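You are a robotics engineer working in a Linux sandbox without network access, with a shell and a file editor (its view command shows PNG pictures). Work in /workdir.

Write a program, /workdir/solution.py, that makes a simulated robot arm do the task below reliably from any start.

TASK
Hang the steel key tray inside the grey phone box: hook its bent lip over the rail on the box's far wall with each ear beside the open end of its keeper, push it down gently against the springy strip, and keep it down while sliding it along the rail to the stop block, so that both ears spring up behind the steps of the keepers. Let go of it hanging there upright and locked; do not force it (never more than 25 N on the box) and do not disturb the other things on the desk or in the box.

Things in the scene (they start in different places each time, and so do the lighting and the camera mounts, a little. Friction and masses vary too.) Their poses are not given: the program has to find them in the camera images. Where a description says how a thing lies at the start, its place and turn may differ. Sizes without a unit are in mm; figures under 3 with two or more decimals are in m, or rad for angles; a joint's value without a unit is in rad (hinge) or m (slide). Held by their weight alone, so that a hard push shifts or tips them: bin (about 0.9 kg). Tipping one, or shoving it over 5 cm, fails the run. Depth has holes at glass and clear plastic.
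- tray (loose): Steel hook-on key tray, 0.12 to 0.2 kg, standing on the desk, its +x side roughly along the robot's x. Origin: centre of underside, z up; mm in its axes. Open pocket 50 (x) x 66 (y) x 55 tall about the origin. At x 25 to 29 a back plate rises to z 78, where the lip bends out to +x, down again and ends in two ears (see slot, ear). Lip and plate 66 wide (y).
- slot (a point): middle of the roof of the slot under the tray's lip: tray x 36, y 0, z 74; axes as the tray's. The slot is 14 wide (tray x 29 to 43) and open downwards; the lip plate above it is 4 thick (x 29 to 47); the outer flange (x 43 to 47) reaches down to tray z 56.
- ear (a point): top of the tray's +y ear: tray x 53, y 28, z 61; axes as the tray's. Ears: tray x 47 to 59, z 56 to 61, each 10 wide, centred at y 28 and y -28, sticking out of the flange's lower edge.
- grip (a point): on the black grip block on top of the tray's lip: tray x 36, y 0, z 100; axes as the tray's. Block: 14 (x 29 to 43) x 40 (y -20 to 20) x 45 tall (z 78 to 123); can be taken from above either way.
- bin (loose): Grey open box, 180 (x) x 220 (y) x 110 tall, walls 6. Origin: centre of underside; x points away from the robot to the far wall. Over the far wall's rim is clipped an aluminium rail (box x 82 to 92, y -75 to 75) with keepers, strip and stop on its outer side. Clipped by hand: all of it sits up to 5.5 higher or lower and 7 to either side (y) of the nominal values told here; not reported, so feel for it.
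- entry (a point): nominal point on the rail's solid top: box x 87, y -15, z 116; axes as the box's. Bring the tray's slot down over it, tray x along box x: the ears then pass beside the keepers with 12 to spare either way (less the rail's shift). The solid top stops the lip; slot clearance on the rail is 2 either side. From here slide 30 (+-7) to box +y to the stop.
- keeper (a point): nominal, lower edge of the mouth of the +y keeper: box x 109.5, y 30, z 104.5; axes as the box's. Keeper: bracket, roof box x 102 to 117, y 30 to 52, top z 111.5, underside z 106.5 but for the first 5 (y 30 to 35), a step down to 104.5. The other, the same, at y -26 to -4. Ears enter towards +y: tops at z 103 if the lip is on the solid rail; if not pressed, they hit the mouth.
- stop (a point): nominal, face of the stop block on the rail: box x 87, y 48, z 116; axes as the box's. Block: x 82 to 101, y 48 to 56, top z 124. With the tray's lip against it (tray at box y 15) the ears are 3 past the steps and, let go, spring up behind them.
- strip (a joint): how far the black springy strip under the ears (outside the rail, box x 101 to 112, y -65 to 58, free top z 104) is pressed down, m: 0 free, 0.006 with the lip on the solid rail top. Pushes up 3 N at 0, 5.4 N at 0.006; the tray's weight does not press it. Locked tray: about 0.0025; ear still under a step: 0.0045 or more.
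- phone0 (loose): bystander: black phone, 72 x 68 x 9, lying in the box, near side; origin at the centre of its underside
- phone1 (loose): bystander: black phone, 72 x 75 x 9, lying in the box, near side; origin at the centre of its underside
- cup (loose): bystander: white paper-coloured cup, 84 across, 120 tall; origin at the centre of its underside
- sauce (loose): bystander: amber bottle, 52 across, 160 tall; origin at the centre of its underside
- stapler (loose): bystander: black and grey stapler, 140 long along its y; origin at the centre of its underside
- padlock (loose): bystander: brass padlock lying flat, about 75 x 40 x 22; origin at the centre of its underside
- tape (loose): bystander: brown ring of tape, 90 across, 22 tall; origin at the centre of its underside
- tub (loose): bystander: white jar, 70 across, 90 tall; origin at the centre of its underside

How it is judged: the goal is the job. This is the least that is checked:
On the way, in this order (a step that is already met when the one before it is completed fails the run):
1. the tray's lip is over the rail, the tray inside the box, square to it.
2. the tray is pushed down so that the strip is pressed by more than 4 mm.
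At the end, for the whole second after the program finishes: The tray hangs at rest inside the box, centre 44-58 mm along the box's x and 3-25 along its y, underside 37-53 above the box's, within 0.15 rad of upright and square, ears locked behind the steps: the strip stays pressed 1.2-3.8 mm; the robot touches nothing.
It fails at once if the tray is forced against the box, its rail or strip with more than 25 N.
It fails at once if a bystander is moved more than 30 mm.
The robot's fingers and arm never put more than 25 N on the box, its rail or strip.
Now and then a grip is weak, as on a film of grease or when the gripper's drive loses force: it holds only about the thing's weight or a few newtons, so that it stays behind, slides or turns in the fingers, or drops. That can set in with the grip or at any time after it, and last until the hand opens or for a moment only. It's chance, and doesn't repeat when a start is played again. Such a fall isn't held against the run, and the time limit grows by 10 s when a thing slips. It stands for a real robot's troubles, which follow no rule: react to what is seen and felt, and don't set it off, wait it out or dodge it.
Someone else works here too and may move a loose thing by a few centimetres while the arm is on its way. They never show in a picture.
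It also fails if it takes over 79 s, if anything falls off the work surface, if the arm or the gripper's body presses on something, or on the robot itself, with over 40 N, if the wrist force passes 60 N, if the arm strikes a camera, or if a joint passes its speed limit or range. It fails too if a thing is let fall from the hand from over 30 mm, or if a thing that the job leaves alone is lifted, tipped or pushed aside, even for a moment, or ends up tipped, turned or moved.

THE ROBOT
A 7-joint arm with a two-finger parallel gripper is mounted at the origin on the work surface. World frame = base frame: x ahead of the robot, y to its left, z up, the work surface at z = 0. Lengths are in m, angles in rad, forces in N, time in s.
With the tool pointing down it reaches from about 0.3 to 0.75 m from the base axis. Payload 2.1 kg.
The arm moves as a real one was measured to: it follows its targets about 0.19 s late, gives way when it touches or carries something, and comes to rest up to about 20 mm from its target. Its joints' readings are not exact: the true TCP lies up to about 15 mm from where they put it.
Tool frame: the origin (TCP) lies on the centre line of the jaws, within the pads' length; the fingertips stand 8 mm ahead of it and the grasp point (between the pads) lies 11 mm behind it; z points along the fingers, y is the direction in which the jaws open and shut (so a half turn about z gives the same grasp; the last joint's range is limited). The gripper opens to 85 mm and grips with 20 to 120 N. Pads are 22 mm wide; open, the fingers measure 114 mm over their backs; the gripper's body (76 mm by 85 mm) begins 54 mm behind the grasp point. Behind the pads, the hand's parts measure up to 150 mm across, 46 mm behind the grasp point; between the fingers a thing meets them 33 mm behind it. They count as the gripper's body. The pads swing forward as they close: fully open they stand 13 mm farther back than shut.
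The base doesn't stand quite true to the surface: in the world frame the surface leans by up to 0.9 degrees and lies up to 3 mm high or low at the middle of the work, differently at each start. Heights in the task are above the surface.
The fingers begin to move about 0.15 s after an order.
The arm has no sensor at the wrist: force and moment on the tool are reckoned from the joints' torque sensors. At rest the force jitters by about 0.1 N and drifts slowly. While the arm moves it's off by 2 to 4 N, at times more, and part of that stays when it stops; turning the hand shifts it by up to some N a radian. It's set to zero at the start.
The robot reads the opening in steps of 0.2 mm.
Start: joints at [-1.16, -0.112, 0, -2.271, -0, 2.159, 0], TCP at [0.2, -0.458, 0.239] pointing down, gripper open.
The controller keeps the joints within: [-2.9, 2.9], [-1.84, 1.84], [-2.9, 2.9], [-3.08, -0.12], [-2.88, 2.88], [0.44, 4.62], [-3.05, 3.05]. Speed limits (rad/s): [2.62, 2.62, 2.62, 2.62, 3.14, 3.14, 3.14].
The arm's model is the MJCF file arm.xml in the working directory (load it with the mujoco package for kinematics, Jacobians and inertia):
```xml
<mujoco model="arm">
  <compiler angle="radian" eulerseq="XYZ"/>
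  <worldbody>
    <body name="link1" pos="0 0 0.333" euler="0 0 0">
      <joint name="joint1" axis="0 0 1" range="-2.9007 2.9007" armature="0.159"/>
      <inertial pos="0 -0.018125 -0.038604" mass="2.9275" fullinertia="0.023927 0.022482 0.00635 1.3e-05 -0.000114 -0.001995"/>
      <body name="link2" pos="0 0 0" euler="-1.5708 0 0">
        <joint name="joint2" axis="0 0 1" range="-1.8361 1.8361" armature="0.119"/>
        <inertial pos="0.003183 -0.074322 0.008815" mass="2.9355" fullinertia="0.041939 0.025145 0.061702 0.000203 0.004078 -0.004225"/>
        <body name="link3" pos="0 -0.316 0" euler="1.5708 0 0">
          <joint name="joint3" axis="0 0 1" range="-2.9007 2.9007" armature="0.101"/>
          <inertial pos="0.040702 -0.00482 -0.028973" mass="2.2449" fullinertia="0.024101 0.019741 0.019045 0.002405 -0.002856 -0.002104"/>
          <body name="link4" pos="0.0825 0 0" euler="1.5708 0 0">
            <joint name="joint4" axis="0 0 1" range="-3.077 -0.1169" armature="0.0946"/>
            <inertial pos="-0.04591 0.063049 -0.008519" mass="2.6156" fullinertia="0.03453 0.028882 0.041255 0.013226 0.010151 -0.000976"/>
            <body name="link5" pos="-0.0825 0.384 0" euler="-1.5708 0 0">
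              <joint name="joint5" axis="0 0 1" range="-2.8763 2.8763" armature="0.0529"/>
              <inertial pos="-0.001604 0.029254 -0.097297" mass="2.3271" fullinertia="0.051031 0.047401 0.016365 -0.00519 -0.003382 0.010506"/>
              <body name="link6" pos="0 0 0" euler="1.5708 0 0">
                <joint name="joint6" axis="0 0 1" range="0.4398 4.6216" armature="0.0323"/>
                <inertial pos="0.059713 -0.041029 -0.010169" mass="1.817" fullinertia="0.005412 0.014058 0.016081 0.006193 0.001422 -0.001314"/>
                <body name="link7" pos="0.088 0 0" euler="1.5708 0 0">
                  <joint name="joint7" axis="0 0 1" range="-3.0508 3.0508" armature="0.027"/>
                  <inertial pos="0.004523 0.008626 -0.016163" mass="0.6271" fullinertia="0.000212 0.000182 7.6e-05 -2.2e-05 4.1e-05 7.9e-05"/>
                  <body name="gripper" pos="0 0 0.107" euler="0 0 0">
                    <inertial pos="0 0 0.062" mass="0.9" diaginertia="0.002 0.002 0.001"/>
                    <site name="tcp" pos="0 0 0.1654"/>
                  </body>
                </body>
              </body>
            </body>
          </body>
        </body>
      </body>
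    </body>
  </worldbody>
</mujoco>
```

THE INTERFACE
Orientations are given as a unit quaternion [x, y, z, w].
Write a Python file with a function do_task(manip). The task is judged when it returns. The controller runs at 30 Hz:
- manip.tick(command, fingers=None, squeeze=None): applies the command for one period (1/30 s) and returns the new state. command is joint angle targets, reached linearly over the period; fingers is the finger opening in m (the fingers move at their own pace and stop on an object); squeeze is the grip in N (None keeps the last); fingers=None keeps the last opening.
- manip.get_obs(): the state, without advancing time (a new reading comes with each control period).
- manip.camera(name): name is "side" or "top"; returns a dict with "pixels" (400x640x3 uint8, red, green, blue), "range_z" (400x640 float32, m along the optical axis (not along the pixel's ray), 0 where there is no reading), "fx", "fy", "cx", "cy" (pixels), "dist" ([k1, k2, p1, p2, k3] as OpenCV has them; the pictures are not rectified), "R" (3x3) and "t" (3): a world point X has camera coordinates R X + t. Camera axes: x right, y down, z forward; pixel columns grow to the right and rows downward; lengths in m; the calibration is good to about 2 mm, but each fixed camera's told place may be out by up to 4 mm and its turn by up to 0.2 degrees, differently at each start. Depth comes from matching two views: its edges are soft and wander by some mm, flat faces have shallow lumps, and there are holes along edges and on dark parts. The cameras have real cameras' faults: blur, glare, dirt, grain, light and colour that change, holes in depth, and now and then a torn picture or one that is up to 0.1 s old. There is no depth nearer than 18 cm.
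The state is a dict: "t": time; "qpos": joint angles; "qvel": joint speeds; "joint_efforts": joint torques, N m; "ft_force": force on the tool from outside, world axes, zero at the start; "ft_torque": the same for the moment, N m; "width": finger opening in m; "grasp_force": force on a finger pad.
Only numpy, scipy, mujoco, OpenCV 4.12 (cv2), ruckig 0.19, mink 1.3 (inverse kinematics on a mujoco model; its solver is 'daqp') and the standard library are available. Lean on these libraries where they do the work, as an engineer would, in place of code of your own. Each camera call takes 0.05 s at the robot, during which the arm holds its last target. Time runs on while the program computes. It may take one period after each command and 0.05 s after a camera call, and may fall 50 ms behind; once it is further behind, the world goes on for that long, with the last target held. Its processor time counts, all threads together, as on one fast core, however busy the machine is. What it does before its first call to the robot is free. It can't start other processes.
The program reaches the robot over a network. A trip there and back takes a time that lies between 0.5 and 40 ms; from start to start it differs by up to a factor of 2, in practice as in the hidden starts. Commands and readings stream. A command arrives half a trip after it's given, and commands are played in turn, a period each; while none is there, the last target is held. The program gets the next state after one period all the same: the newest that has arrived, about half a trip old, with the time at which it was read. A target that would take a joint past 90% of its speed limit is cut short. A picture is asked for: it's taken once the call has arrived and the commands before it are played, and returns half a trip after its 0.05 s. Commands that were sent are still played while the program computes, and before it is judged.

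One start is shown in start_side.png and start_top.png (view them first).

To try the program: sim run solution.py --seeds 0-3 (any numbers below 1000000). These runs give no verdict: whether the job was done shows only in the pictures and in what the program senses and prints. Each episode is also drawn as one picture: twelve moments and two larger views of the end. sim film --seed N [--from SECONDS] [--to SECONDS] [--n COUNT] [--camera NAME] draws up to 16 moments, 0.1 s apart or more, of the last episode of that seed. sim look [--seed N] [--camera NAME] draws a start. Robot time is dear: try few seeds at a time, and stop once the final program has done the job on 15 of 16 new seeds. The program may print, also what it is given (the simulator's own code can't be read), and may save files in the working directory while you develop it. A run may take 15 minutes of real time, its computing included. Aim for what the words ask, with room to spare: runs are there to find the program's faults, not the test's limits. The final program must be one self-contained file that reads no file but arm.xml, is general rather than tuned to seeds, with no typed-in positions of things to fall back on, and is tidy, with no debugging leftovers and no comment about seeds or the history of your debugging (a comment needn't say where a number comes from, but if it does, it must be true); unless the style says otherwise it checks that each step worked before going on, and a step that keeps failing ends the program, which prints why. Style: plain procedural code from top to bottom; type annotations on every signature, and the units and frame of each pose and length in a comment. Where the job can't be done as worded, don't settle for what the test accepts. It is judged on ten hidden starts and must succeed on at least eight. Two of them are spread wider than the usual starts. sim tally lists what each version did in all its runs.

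```bash
cd /workdir; ls -la; cat arm.xml | head -5; sim --help; nproc
```

View /workdir/start_side.png

View /workdir/start_top.png

```text
total 596
drwxr-xr-x  3 agent agent   4096 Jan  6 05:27 .
drwxr-xr-x 23 root  root    4096 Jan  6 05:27 ..
-rw-r--r--  1 agent agent   2519 Jan  1  1970 arm.xml
drwxr-xr-x  2 agent agent   4096 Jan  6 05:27 pics
-rw-r--r--  1 agent agent 305993 Jan  1  1970 start_side.png
-rw-r--r--  1 agent agent 283401 Jan  1  1970 start_top.png
<mujoco model="arm">
  <compiler angle="radian" eulerseq="XYZ"/>
  <worldbody>
    <body name="link1" pos="0 0 0.333" euler="0 0 0">
      <joint name="joint1" axis="0 0 1" range="-2.9007 2.9007" armature="0.159"/>
usage: sim [-h] {run,look,film,tally} ...

positional arguments:
  {run,look,film,tally}

options:
  -h, --help            show this help message and exit
4
```

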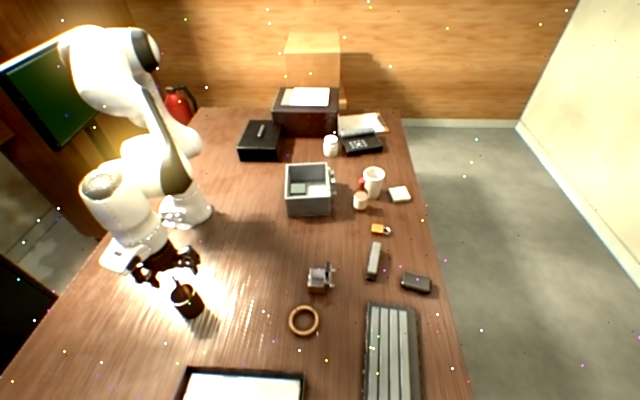

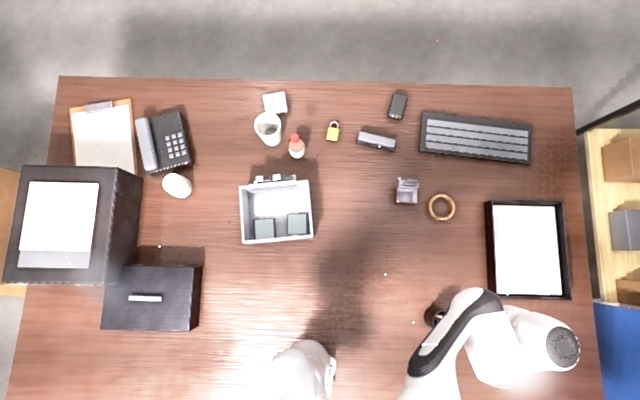

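```bash
cd /workdir; for c in run look film tally; do sim $c --help; done; ls pics; python -c "import matplotlib; print(matplotlib.__version__)"; python -V; pip list 2>/dev/null
```

```text
usage: sim run [-h] [--seeds SEEDS] [--film] program

positional arguments:
  program

options:
  -h, --help     show this help message and exit
  --seeds SEEDS
  --film
usage: sim look [-h] [--seed SEED] [--camera CAMERA]

options:
  -h, --help       show this help message and exit
  --seed SEED
  --camera CAMERA
usage: sim film [-h] [--seed SEED] [--from START] [--to STOP] [--n N]
                [--camera CAMERA]

options:
  -h, --help       show this help message and exit
  --seed SEED
  --from START
  --to STOP
  --n N
  --camera CAMERA
usage: sim tally [-h] [program]

positional arguments:
  program

options:
  -h, --help  show this help message and exit
Python 3.13.15
Traceback (most recent call last):
  File "<string>", line 1, in <module>
    import matplotlib; print(matplotlib.__version__)
    ^^^^^^^^^^^^^^^^^
ModuleNotFoundError: No module named 'matplotlib'
```

```bash
cd /workdir; mkdir -p dev data; cat > dev/cap.py <<'E'
import numpy as np, pickle, time, os
def do_task(manip):
    o=manip.get_obs()
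    out={'obs':o,'side':[], 'top':[]}
    for i in range(5):
        for c in ('side','top'):
            out[c].append(manip.camera(c))
        manip.tick(o['qpos'])
    print(o, manip.get_obs()['t'], os.getcwd())
    for c in ('side','top'):
        print({k:v for k,v in out[c][0].items() if k not in('pixels','range_z')})
    fn='/workdir/data/cap_%d.pkl'%time.time_ns()
    pickle.dump(out,open(fn,'wb'));print(fn)
E
time sim run dev/cap.py --seeds 0-5; ls -la data pics
```

```text
seed 0: ran (2.04 s)
  peaks (forces smoothed over 0.04 s; joint_speed as a share of its limit): {'wrist_N': 0.24, 'joint_speed': 0.01}
  printed:
    {'t': 0.0, 'qpos': array([-1.16000164e+00, -1.07420324e-01,  3.08162785e-06, -2.27367190e+00,
           -9.79448875e-08,  2.15873272e+00,  3.00626298e-06]), 'qvel': array([-0.00394432, -0.00081251, -0.00313512,  0.0011339 ,  0.00201463,
            0.00589553,  0.00024328]), 'joint_efforts': array([-8.67455800e-02, -2.75046513e+01, -2.14185591e-01,  2.36735123e+01,
            6.62645948e-01,  2.64282239e+00,  2.56651868e-03]), 'ft_force': array([0., 0., 0.]), 'ft_torque': array([-0.00219739, -0.00142136, -0.00330523]), 'grasp_force': 0.0, 'width': 0.08549999999999999} 0.7333 /workdir
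    {'fx': 291.4111111111111, 'fy': 291.23333333333335, 'cx': 320.6222222222222, 'cy': 203.5888888888889, 'dist': array([0., 0., 0., 0., 0.]), 'R': array([[ 0.99725407,  0.07366445,  0.00760654],
           [ 0.05669459, -0.69334055, -0.71837637],
           [-0.04764488,  0.71683501, -0.69561306]]), 't': array([-0.5419138 ,  0.0212535 ,  1.25084507])}
    {'fx': 355.1333333333333, 'fy': 355.1333333333333, 'cx': 319.5, 'cy': 199.5, 'dist': array([-0.05,  0.06,  0.  ,  0.  ,  0.  ]), 'R': array([[-0.00588718, -0.99996243, -0.00636301],
           [-0.98601448,  0.00686466, -0.16651825],
           [ 0.16655567,  0.0052937 , -0.98601784]]), 't': array([-0.02541457,  0.55102335,  1.14853272])}
    /workdir/data/cap_1799213351366443998.pkl
seed 1: ran (2.05 s)
  peaks (forces smoothed over 0.04 s; joint_speed as a share of its limit): {'wrist_N': 0.23, 'joint_speed': 0.01}
  printed:
    {'t': 0.0, 'qpos': array([-1.15999970e+00, -1.07428901e-01,  4.51576214e-07, -2.27367904e+00,
            4.49080014e-07,  2.15873670e+00, -9.07882135e-07]), 'qvel': array([-0.0034369 ,  0.00038608,  0.00421944,  0.00356777,  0.00234907,
            0.00312328,  0.00120376]), 'joint_efforts': array([ 3.14470769e-01, -2.75882290e+01,  2.26252137e-01,  2.36478879e+01,
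            6.70869419e-01,  2.63693038e+00,  2.23206966e-03]), 'ft_force': array([0., 0., 0.]), 'ft_torque': array([ 0.00326163, -0.00746247,  0.00220785]), 'grasp_force': 0.0, 'width': 0.08549999999999999} 0.7417 /workdir
    {'fx': 291.4111111111111, 'fy': 291.23333333333335, 'cx': 320.6222222222222, 'cy': 203.5888888888889, 'dist': array([0., 0., 0., 0., 0.]), 'R': array([[ 0.99825132,  0.04950166, -0.03230929],
           [ 0.01239603, -0.70971861, -0.7043762 ],
           [-0.05779829,  0.70274396, -0.70909117]]), 't': array([-0.53843338,  0.05026101,  1.2544824 ])}
    {'fx': 355.1333333333333, 'fy': 355.1333333333333, 'cx': 319.5, 'cy': 199.5, 'dist': array([-0.05,  0.06,  0.  ,  0.  ,  0.  ]), 'R': array([[-0.01998459, -0.99979857, -0.00185387],
           [-0.98645024,  0.02001971, -0.16283469],
           [ 0.162839  , -0.00142543, -0.98665162]]), 't': array([-0.00486663,  0.55046004,  1.17237109])}
    /workdir/data/cap_1799213352384212958.pkl
seed 2: ran (2.06 s)
  peaks (forces smoothed over 0.04 s; joint_speed as a share of its limit): {'wrist_N': 0.22, 'joint_speed': 0.01}
  printed:
    {'t': 0.0, 'qpos': array([-1.15999712e+00, -1.07416129e-01,  1.71370984e-06, -2.27367097e+00,
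           -1.71205374e-06,  2.15873990e+00,  5.48531390e-07]), 'qvel': array([ 0.00237345,  0.00110306,  0.002251  , -0.00332468,  0.00177451,
            0.00052308,  0.00011222]), 'joint_efforts': array([-1.80951888e-01, -2.74851303e+01, -3.22414720e-01,  2.36792716e+01,
            6.63186041e-01,  2.64475280e+00, -3.06877600e-03]), 'ft_force': array([0., 0., 0.]), 'ft_torque': array([ 0.00082143,  0.00428546, -0.00233402]), 'grasp_force': 0.0, 'width': 0.08549999999999999} 0.75 /workdir
    {'fx': 291.4111111111111, 'fy': 291.23333333333335, 'cx': 320.6222222222222, 'cy': 203.5888888888889, 'dist': array([0., 0., 0., 0., 0.]), 'R': array([[ 0.9980508 ,  0.06102189,  0.01307385],
           [ 0.05307298, -0.71973482, -0.69221748],
           [-0.03283071,  0.69156208, -0.72157053]]), 't': array([-0.55180156,  0.01059471,  1.25545296])}
    {'fx': 355.1333333333333, 'fy': 355.1333333333333, 'cx': 319.5, 'cy': 199.5, 'dist': array([-0.05,  0.06,  0.  ,  0.  ,  0.  ]), 'R': array([[ 0.01468775, -0.99973657,  0.01763696],
           [-0.98492345, -0.01750629, -0.17210266],
           [ 0.17236608, -0.01484326, -0.98492112]]), 't': array([-0.03731439,  0.55203554,  1.16816169])}
    /workdir/data/cap_1799213352240856758.pkl
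seed 3: ran (2.09 s)
  peaks (forces smoothed over 0.04 s; joint_speed as a share of its limit): {'wrist_N': 0.22, 'joint_speed': 0.01}
  printed:
    {'t': 0.0, 'qpos': array([-1.15999898e+00, -1.07453374e-01, -1.98718818e-07, -2.27369286e+00,
            3.10934251e-06,  2.15873364e+00,  1.08855509e-06]), 'qvel': array([ 4.32732560e-04,  2.21689996e-03, -9.01589391e-04, -2.25307628e-03,
           -6.47782638e-05, -2.43887462e-03,  1.08083718e-03]), 'joint_efforts': array([-4.02234753e-01, -2.77465187e+01, -5.65292967e-01,  2.35768338e+01,
            6.55216424e-01,  2.62587792e+00,  4.45451591e-03]), 'ft_force': array([0., 0., 0.]), 'ft_torque': array([-0.00217076, -0.00301775, -0.00461466]), 'grasp_force': 0.0, 'width': 0.08549999999999999} 0.7833 /workdir
    {'fx': 291.4111111111111, 'fy': 291.23333333333335, 'cx': 320.6222222222222, 'cy': 203.5888888888889, 'dist': array([0., 0., 0., 0., 0.]), 'R': array([[ 0.99747096,  0.06766948,  0.02173777],
           [ 0.06318016, -0.70408918, -0.70729533],
           [-0.03255698,  0.70687995, -0.70658388]]), 't': array([-0.52754391,  0.0176664 ,  1.22309986])}
    {'fx': 355.1333333333333, 'fy': 355.1333333333333, 'cx': 319.5, 'cy': 199.5, 'dist': array([-0.05,  0.06,  0.  ,  0.  ,  0.  ]), 'R': array([[ 0.02327702, -0.99965708, -0.01199607],
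           [-0.98759098, -0.02112859, -0.15562018],
           [ 0.15531335,  0.01546958, -0.98774412]]), 't': array([-0.01264235,  0.52976389,  1.17550656])}
    /workdir/data/cap_1799213352694455130.pkl
seed 4: ran (2.05 s)
  peaks (forces smoothed over 0.04 s; joint_speed as a share of its limit): {'wrist_N': 0.23, 'joint_speed': 0.01}
  printed:
    {'t': 0.0, 'qpos': array([-1.15999934e+00, -1.07439832e-01,  9.42114213e-07, -2.27368258e+00,
            9.37891684e-07,  2.15873491e+00, -3.23786327e-06]), 'qvel': array([-0.00111482, -0.00146162, -0.00179082,  0.00092345,  0.00141291,
           -0.00067965,  0.00031281]), 'joint_efforts': array([ 2.48878702e-01, -2.76771964e+01,  1.46944662e-01,  2.36147685e+01,
            6.62799381e-01,  2.63580254e+00, -4.42123628e-03]), 'ft_force': array([0., 0., 0.]), 'ft_torque': array([ 0.00857135, -0.0061563 ,  0.00920465]), 'grasp_force': 0.0, 'width': 0.08549999999999999} 0.7417 /workdir
    {'fx': 291.4111111111111, 'fy': 291.23333333333335, 'cx': 320.6222222222222, 'cy': 203.5888888888889, 'dist': array([0., 0., 0., 0., 0.]), 'R': array([[ 0.99277435,  0.11975773, -0.00756194],
           [ 0.0793658 , -0.70258377, -0.7071613 ],
           [-0.09000093,  0.70145144, -0.70701182]]), 't': array([-0.50940341,  0.01304896,  1.30326944])}
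    {'fx': 355.1333333333333, 'fy': 355.1333333333333, 'cx': 319.5, 'cy': 199.5, 'dist': array([-0.05,  0.06,  0.  ,  0.  ,  0.  ]), 'R': array([[ 0.01305025, -0.99985715, -0.01074122],
           [-0.98568378, -0.01105788, -0.16824153],
           [ 0.16809872,  0.01278304, -0.98568728]]), 't': array([-0.01582125,  0.5537588 ,  1.17692657])}
    /workdir/data/cap_1799213357931848329.pkl
seed 5: ran (2.05 s)
  peaks (forces smoothed over 0.04 s; joint_speed as a share of its limit): {'wrist_N': 0.23, 'joint_speed': 0.01}
  printed:
    {'t': 0.0, 'qpos': array([-1.15999862e+00, -1.07406414e-01,  4.98098461e-07, -2.27366702e+00,
            1.35333306e-06,  2.15873530e+00, -3.84952924e-06]), 'qvel': array([-0.00184908, -0.00308917,  0.00153197, -0.00056782,  0.00149116,
           -0.00509497, -0.00128377]), 'joint_efforts': array([-1.34871249e-01, -2.74028038e+01, -2.71494533e-01,  2.37029673e+01,
            6.61822761e-01,  2.65059824e+00,  4.55257160e-03]), 'ft_force': array([0., 0., 0.]), 'ft_torque': array([-0.00072438,  0.00193893,  0.00310812]), 'grasp_force': 0.0, 'width': 0.08549999999999999} 0.7417 /workdir
    {'fx': 291.4111111111111, 'fy': 291.23333333333335, 'cx': 320.6222222222222, 'cy': 203.5888888888889, 'dist': array([0., 0., 0., 0., 0.]), 'R': array([[ 0.99892482,  0.04280884, -0.01779325],
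           [ 0.01688664, -0.69343824, -0.72031815],
           [-0.0431745 ,  0.71924322, -0.69341557]]), 't': array([-0.53008347,  0.06018509,  1.25023961])}
    {'fx': 355.1333333333333, 'fy': 355.1333333333333, 'cx': 319.5, 'cy': 199.5, 'dist': array([-0.05,  0.06,  0.  ,  0.  ,  0.  ]), 'R': array([[-0.01472247, -0.9998844 ,  0.00380038],
           [-0.98670208,  0.01391286, -0.16194269],
           [ 0.16187109, -0.00613404, -0.98679285]]), 't': array([-0.01826118,  0.54139532,  1.16231947])}
    /workdir/data/cap_1799213358391022326.pkl
seed 0 drawn, picture: /workdir/pics/film_6_0.png
seed 1 drawn, picture: /workdir/pics/film_6_1.png
seed 2 drawn, picture: /workdir/pics/film_6_2.png
seed 3 drawn, picture: /workdir/pics/film_6_3.png
seed 4 drawn, picture: /workdir/pics/film_6_4.png
seed 5 drawn, picture: /workdir/pics/film_6_5.png
6 run
data:
total 105056
drwxr-xr-x 2 agent agent     4096 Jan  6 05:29 .
drwxr-xr-x 5 agent agent     4096 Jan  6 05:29 ..
-rw-r--r-- 1 agent agent 17924529 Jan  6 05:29 cap_1799213351366443998.pkl
-rw-r--r-- 1 agent agent 17924529 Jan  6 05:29 cap_1799213352240856758.pkl
-rw-r--r-- 1 agent agent 17924529 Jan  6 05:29 cap_1799213352384212958.pkl
-rw-r--r-- 1 agent agent 17924529 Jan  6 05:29 cap_1799213352694455130.pkl
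-rw-r--r-- 1 agent agent 17924529 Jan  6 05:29 cap_1799213357931848329.pkl
-rw-r--r-- 1 agent agent 17924529 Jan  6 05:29 cap_1799213358391022326.pkl

pics:
total 6684
drwxr-xr-x 2 agent agent    4096 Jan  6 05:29 .
drwxr-xr-x 5 agent agent    4096 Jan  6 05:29 ..
-rw-r--r-- 1 agent agent 1114054 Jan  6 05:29 film_6_0.png
-rw-r--r-- 1 agent agent 1116647 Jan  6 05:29 film_6_1.png
-rw-r--r-- 1 agent agent 1116262 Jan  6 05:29 film_6_2.png
-rw-r--r-- 1 agent agent 1140295 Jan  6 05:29 film_6_3.png
-rw-r--r-- 1 agent agent 1217701 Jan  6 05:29 film_6_4.png
-rw-r--r-- 1 agent agent 1119977 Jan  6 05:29 film_6_5.png

real	0m17.915s
user	0m0.027s
sys	0m0.000s
```

```bash
cd /workdir; cd data; mv cap_1799213351366443998.pkl s0.pkl; mv cap_1799213352384212958.pkl s1.pkl; mv cap_1799213352240856758.pkl s2.pkl; mv cap_1799213352694455130.pkl s3.pkl; mv cap_1799213357931848329.pkl s4.pkl; mv cap_1799213358391022326.pkl s5.pkl; cd ..
cat > dev/v.py <<'E'
import pickle,cv2,numpy as np
for c in ('top','side'):
    ims=[pickle.load(open(f'data/s{i}.pkl','rb'))[c][0]['pixels'] for i in range(6)]
    cv2.imwrite(f'pics/all_{c}.png',np.vstack([np.hstack(ims[:3]),np.hstack(ims[3:])])[...,::-1])
E
python dev/v.py
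```

View /workdir/pics/film_6_0.png

View /workdir/pics/all_top.png

View /workdir/pics/all_side.png

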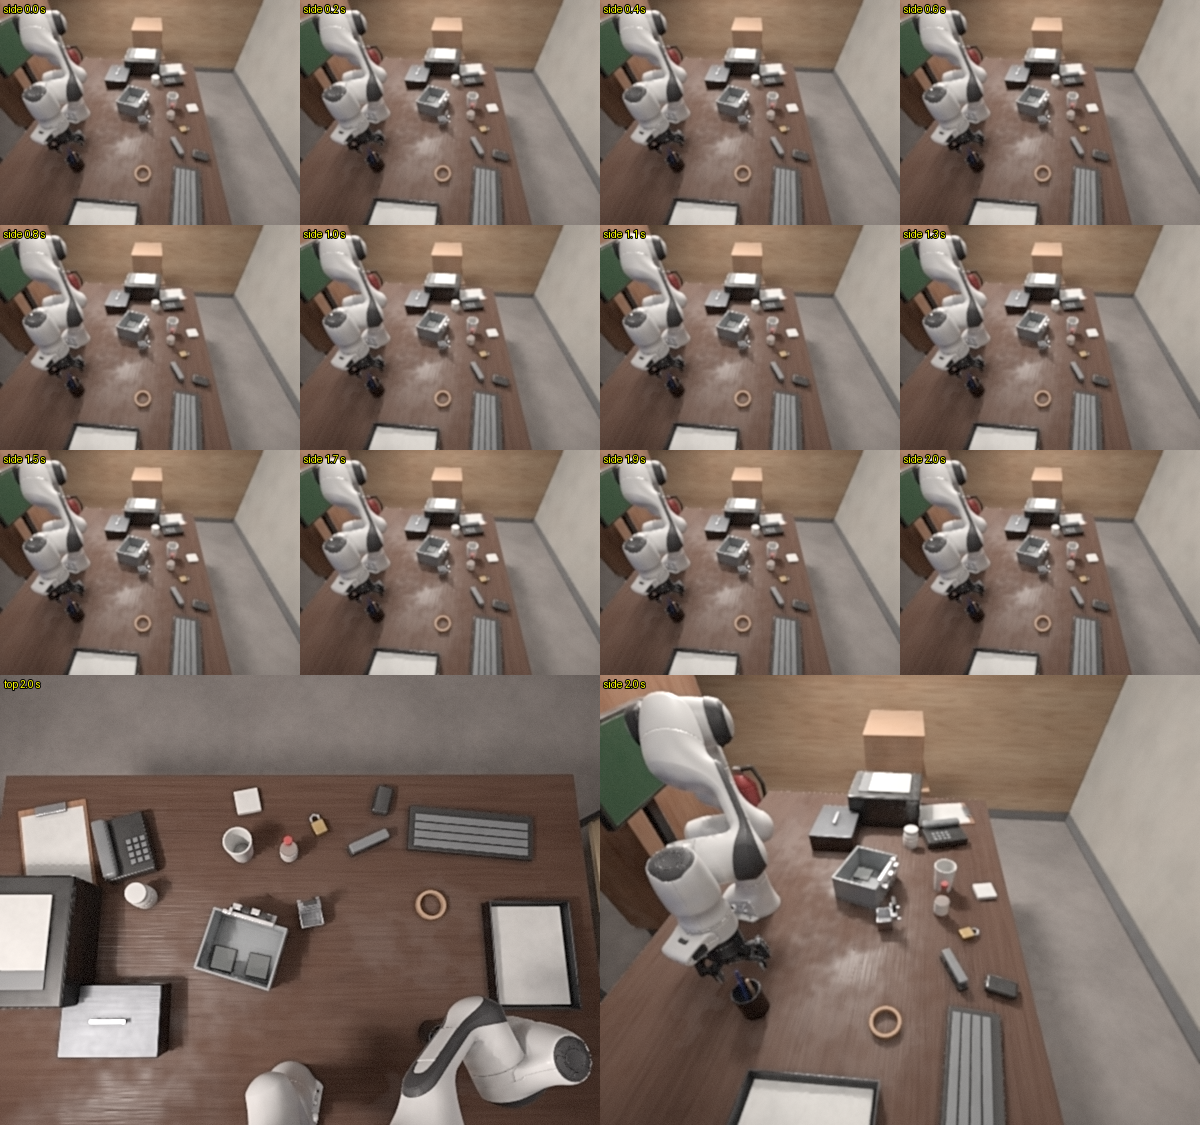

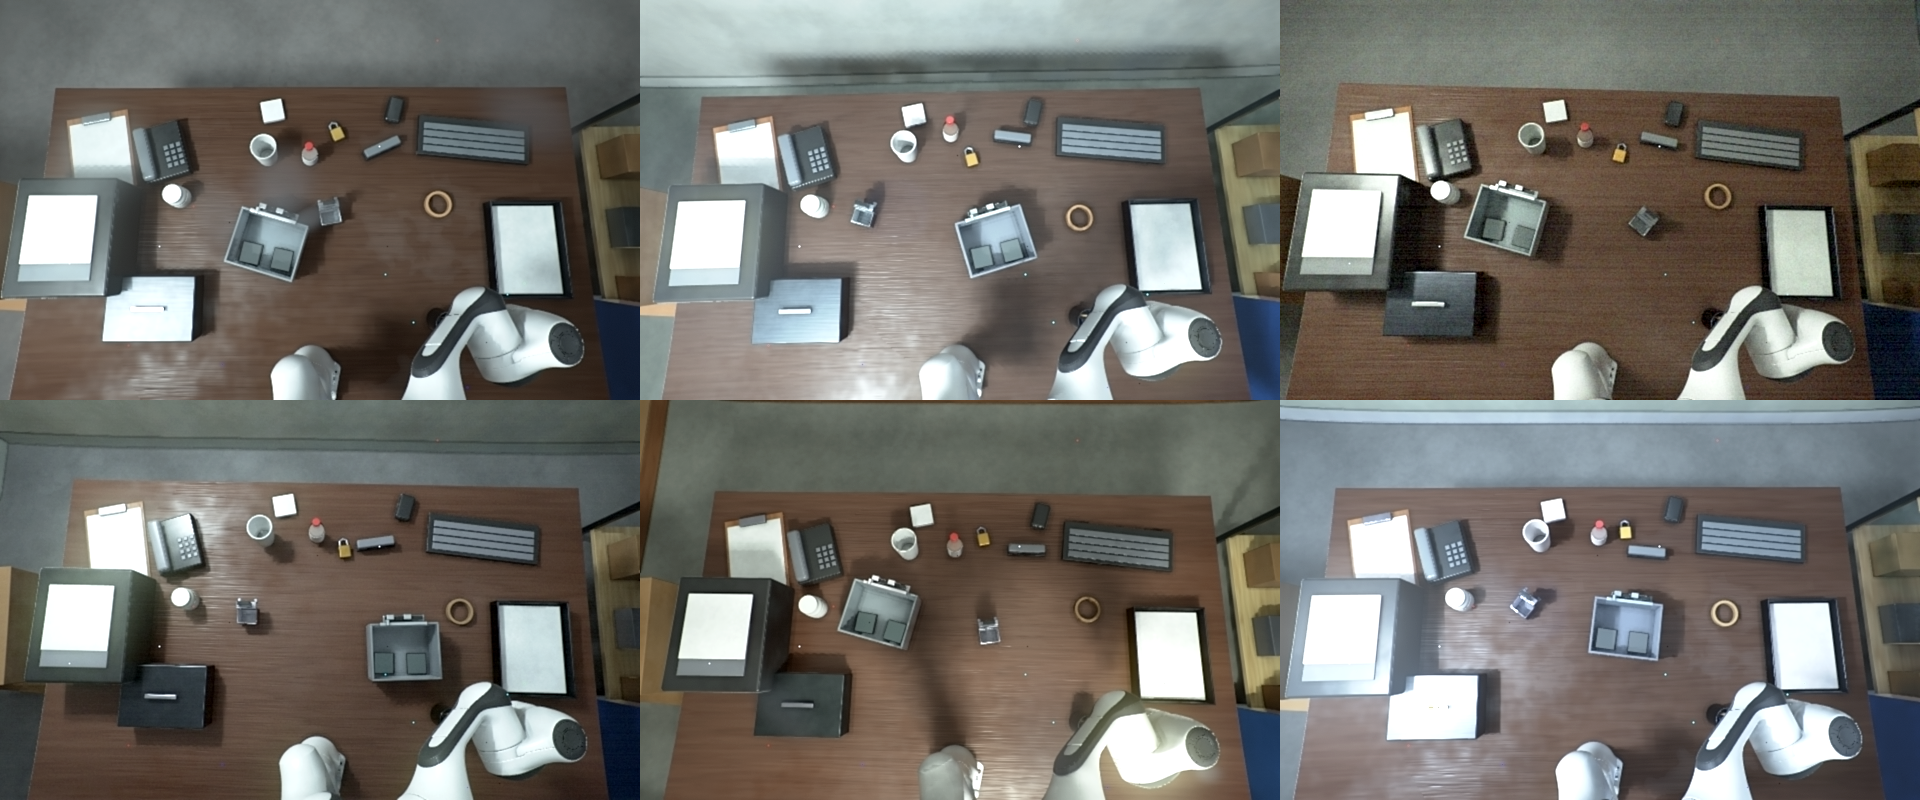

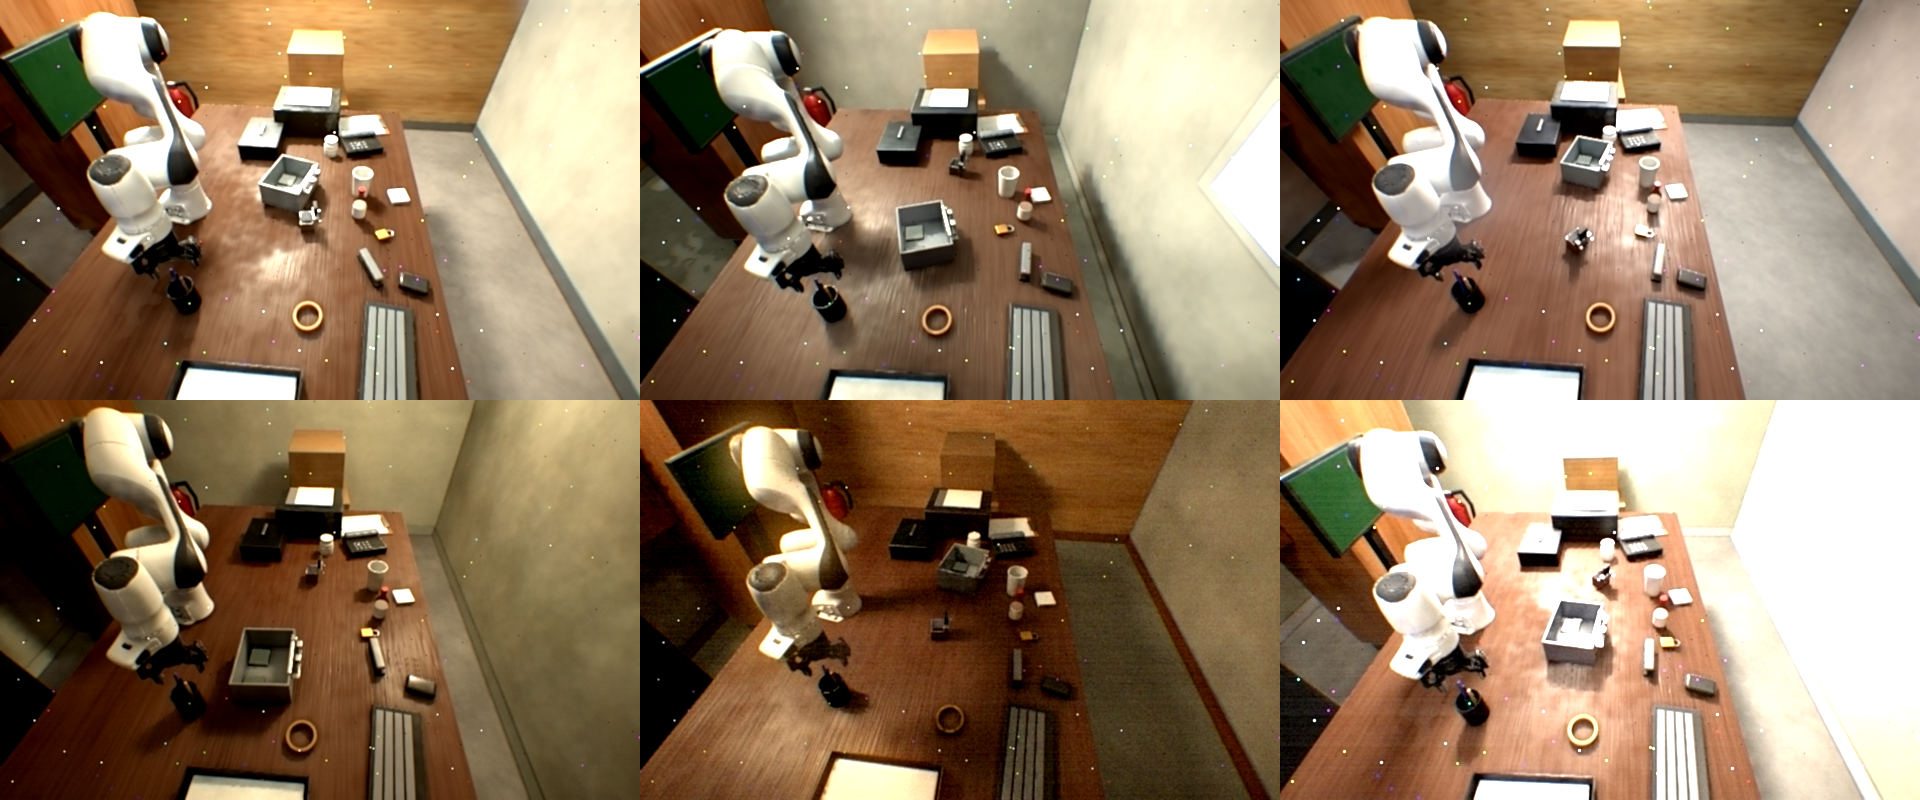

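```bash
cd /workdir; cat > dev/v2.py <<'E'
import pickle,cv2,numpy as np
def cloud(f):
    K=np.array([[f['fx'],0,f['cx']],[0,f['fy'],f['cy']],[0,0,1]])
    u,v=np.meshgrid(np.arange(640.),np.arange(400.))
    n=cv2.undistortPoints(np.stack([u,v],-1).reshape(-1,1,2),K,f['dist']).reshape(400,640,2)
    z=f['range_z'][...,None]
    return (np.concatenate([n*z,z],-1)-f['t'])@f['R']
loc={'top':[((268,242),(330,210)),((355,238),(224,210)),((228,218),(364,220)),((404,250),(247,211)),((240,213),(349,230)),((347,225),(245,202))],
'side':[((290,183),(310,215)),((287,233),(318,165)),((308,162),(299,238)),((268,263),(315,170)),((325,167),(300,227)),((296,232),(323,178))]}
for c in loc:
  rows=[]
  for i in range(6):
    fs=pickle.load(open(f'data/s{i}.pkl','rb'))[c]
    row=[]
    for (u,v),h in zip(loc[c][i],(52,26)):
        sl=np.s_[v-h:v+h,u-h:u+h]
        rs=lambda a:cv2.resize(a[sl],(312,312),interpolation=cv2.INTER_NEAREST)
        row.append(rs(np.mean([f['pixels'] for f in fs],0).astype(np.uint8)[...,::-1]))
        for f in (fs[0],fs[4]):
            P=cloud(f);im=cv2.applyColorMap(np.clip((P[...,2]+.01)/.15*255,0,255).astype(np.uint8),cv2.COLORMAP_TURBO);im[f['range_z']==0]=255
            row.append(rs(im))
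    rows.append(np.hstack(row))
  cv2.imwrite(f'pics/z_{c}.png',np.vstack(rows))
E
python dev/v2.py
```

View /workdir/pics/z_top.png

View /workdir/pics/z_side.png

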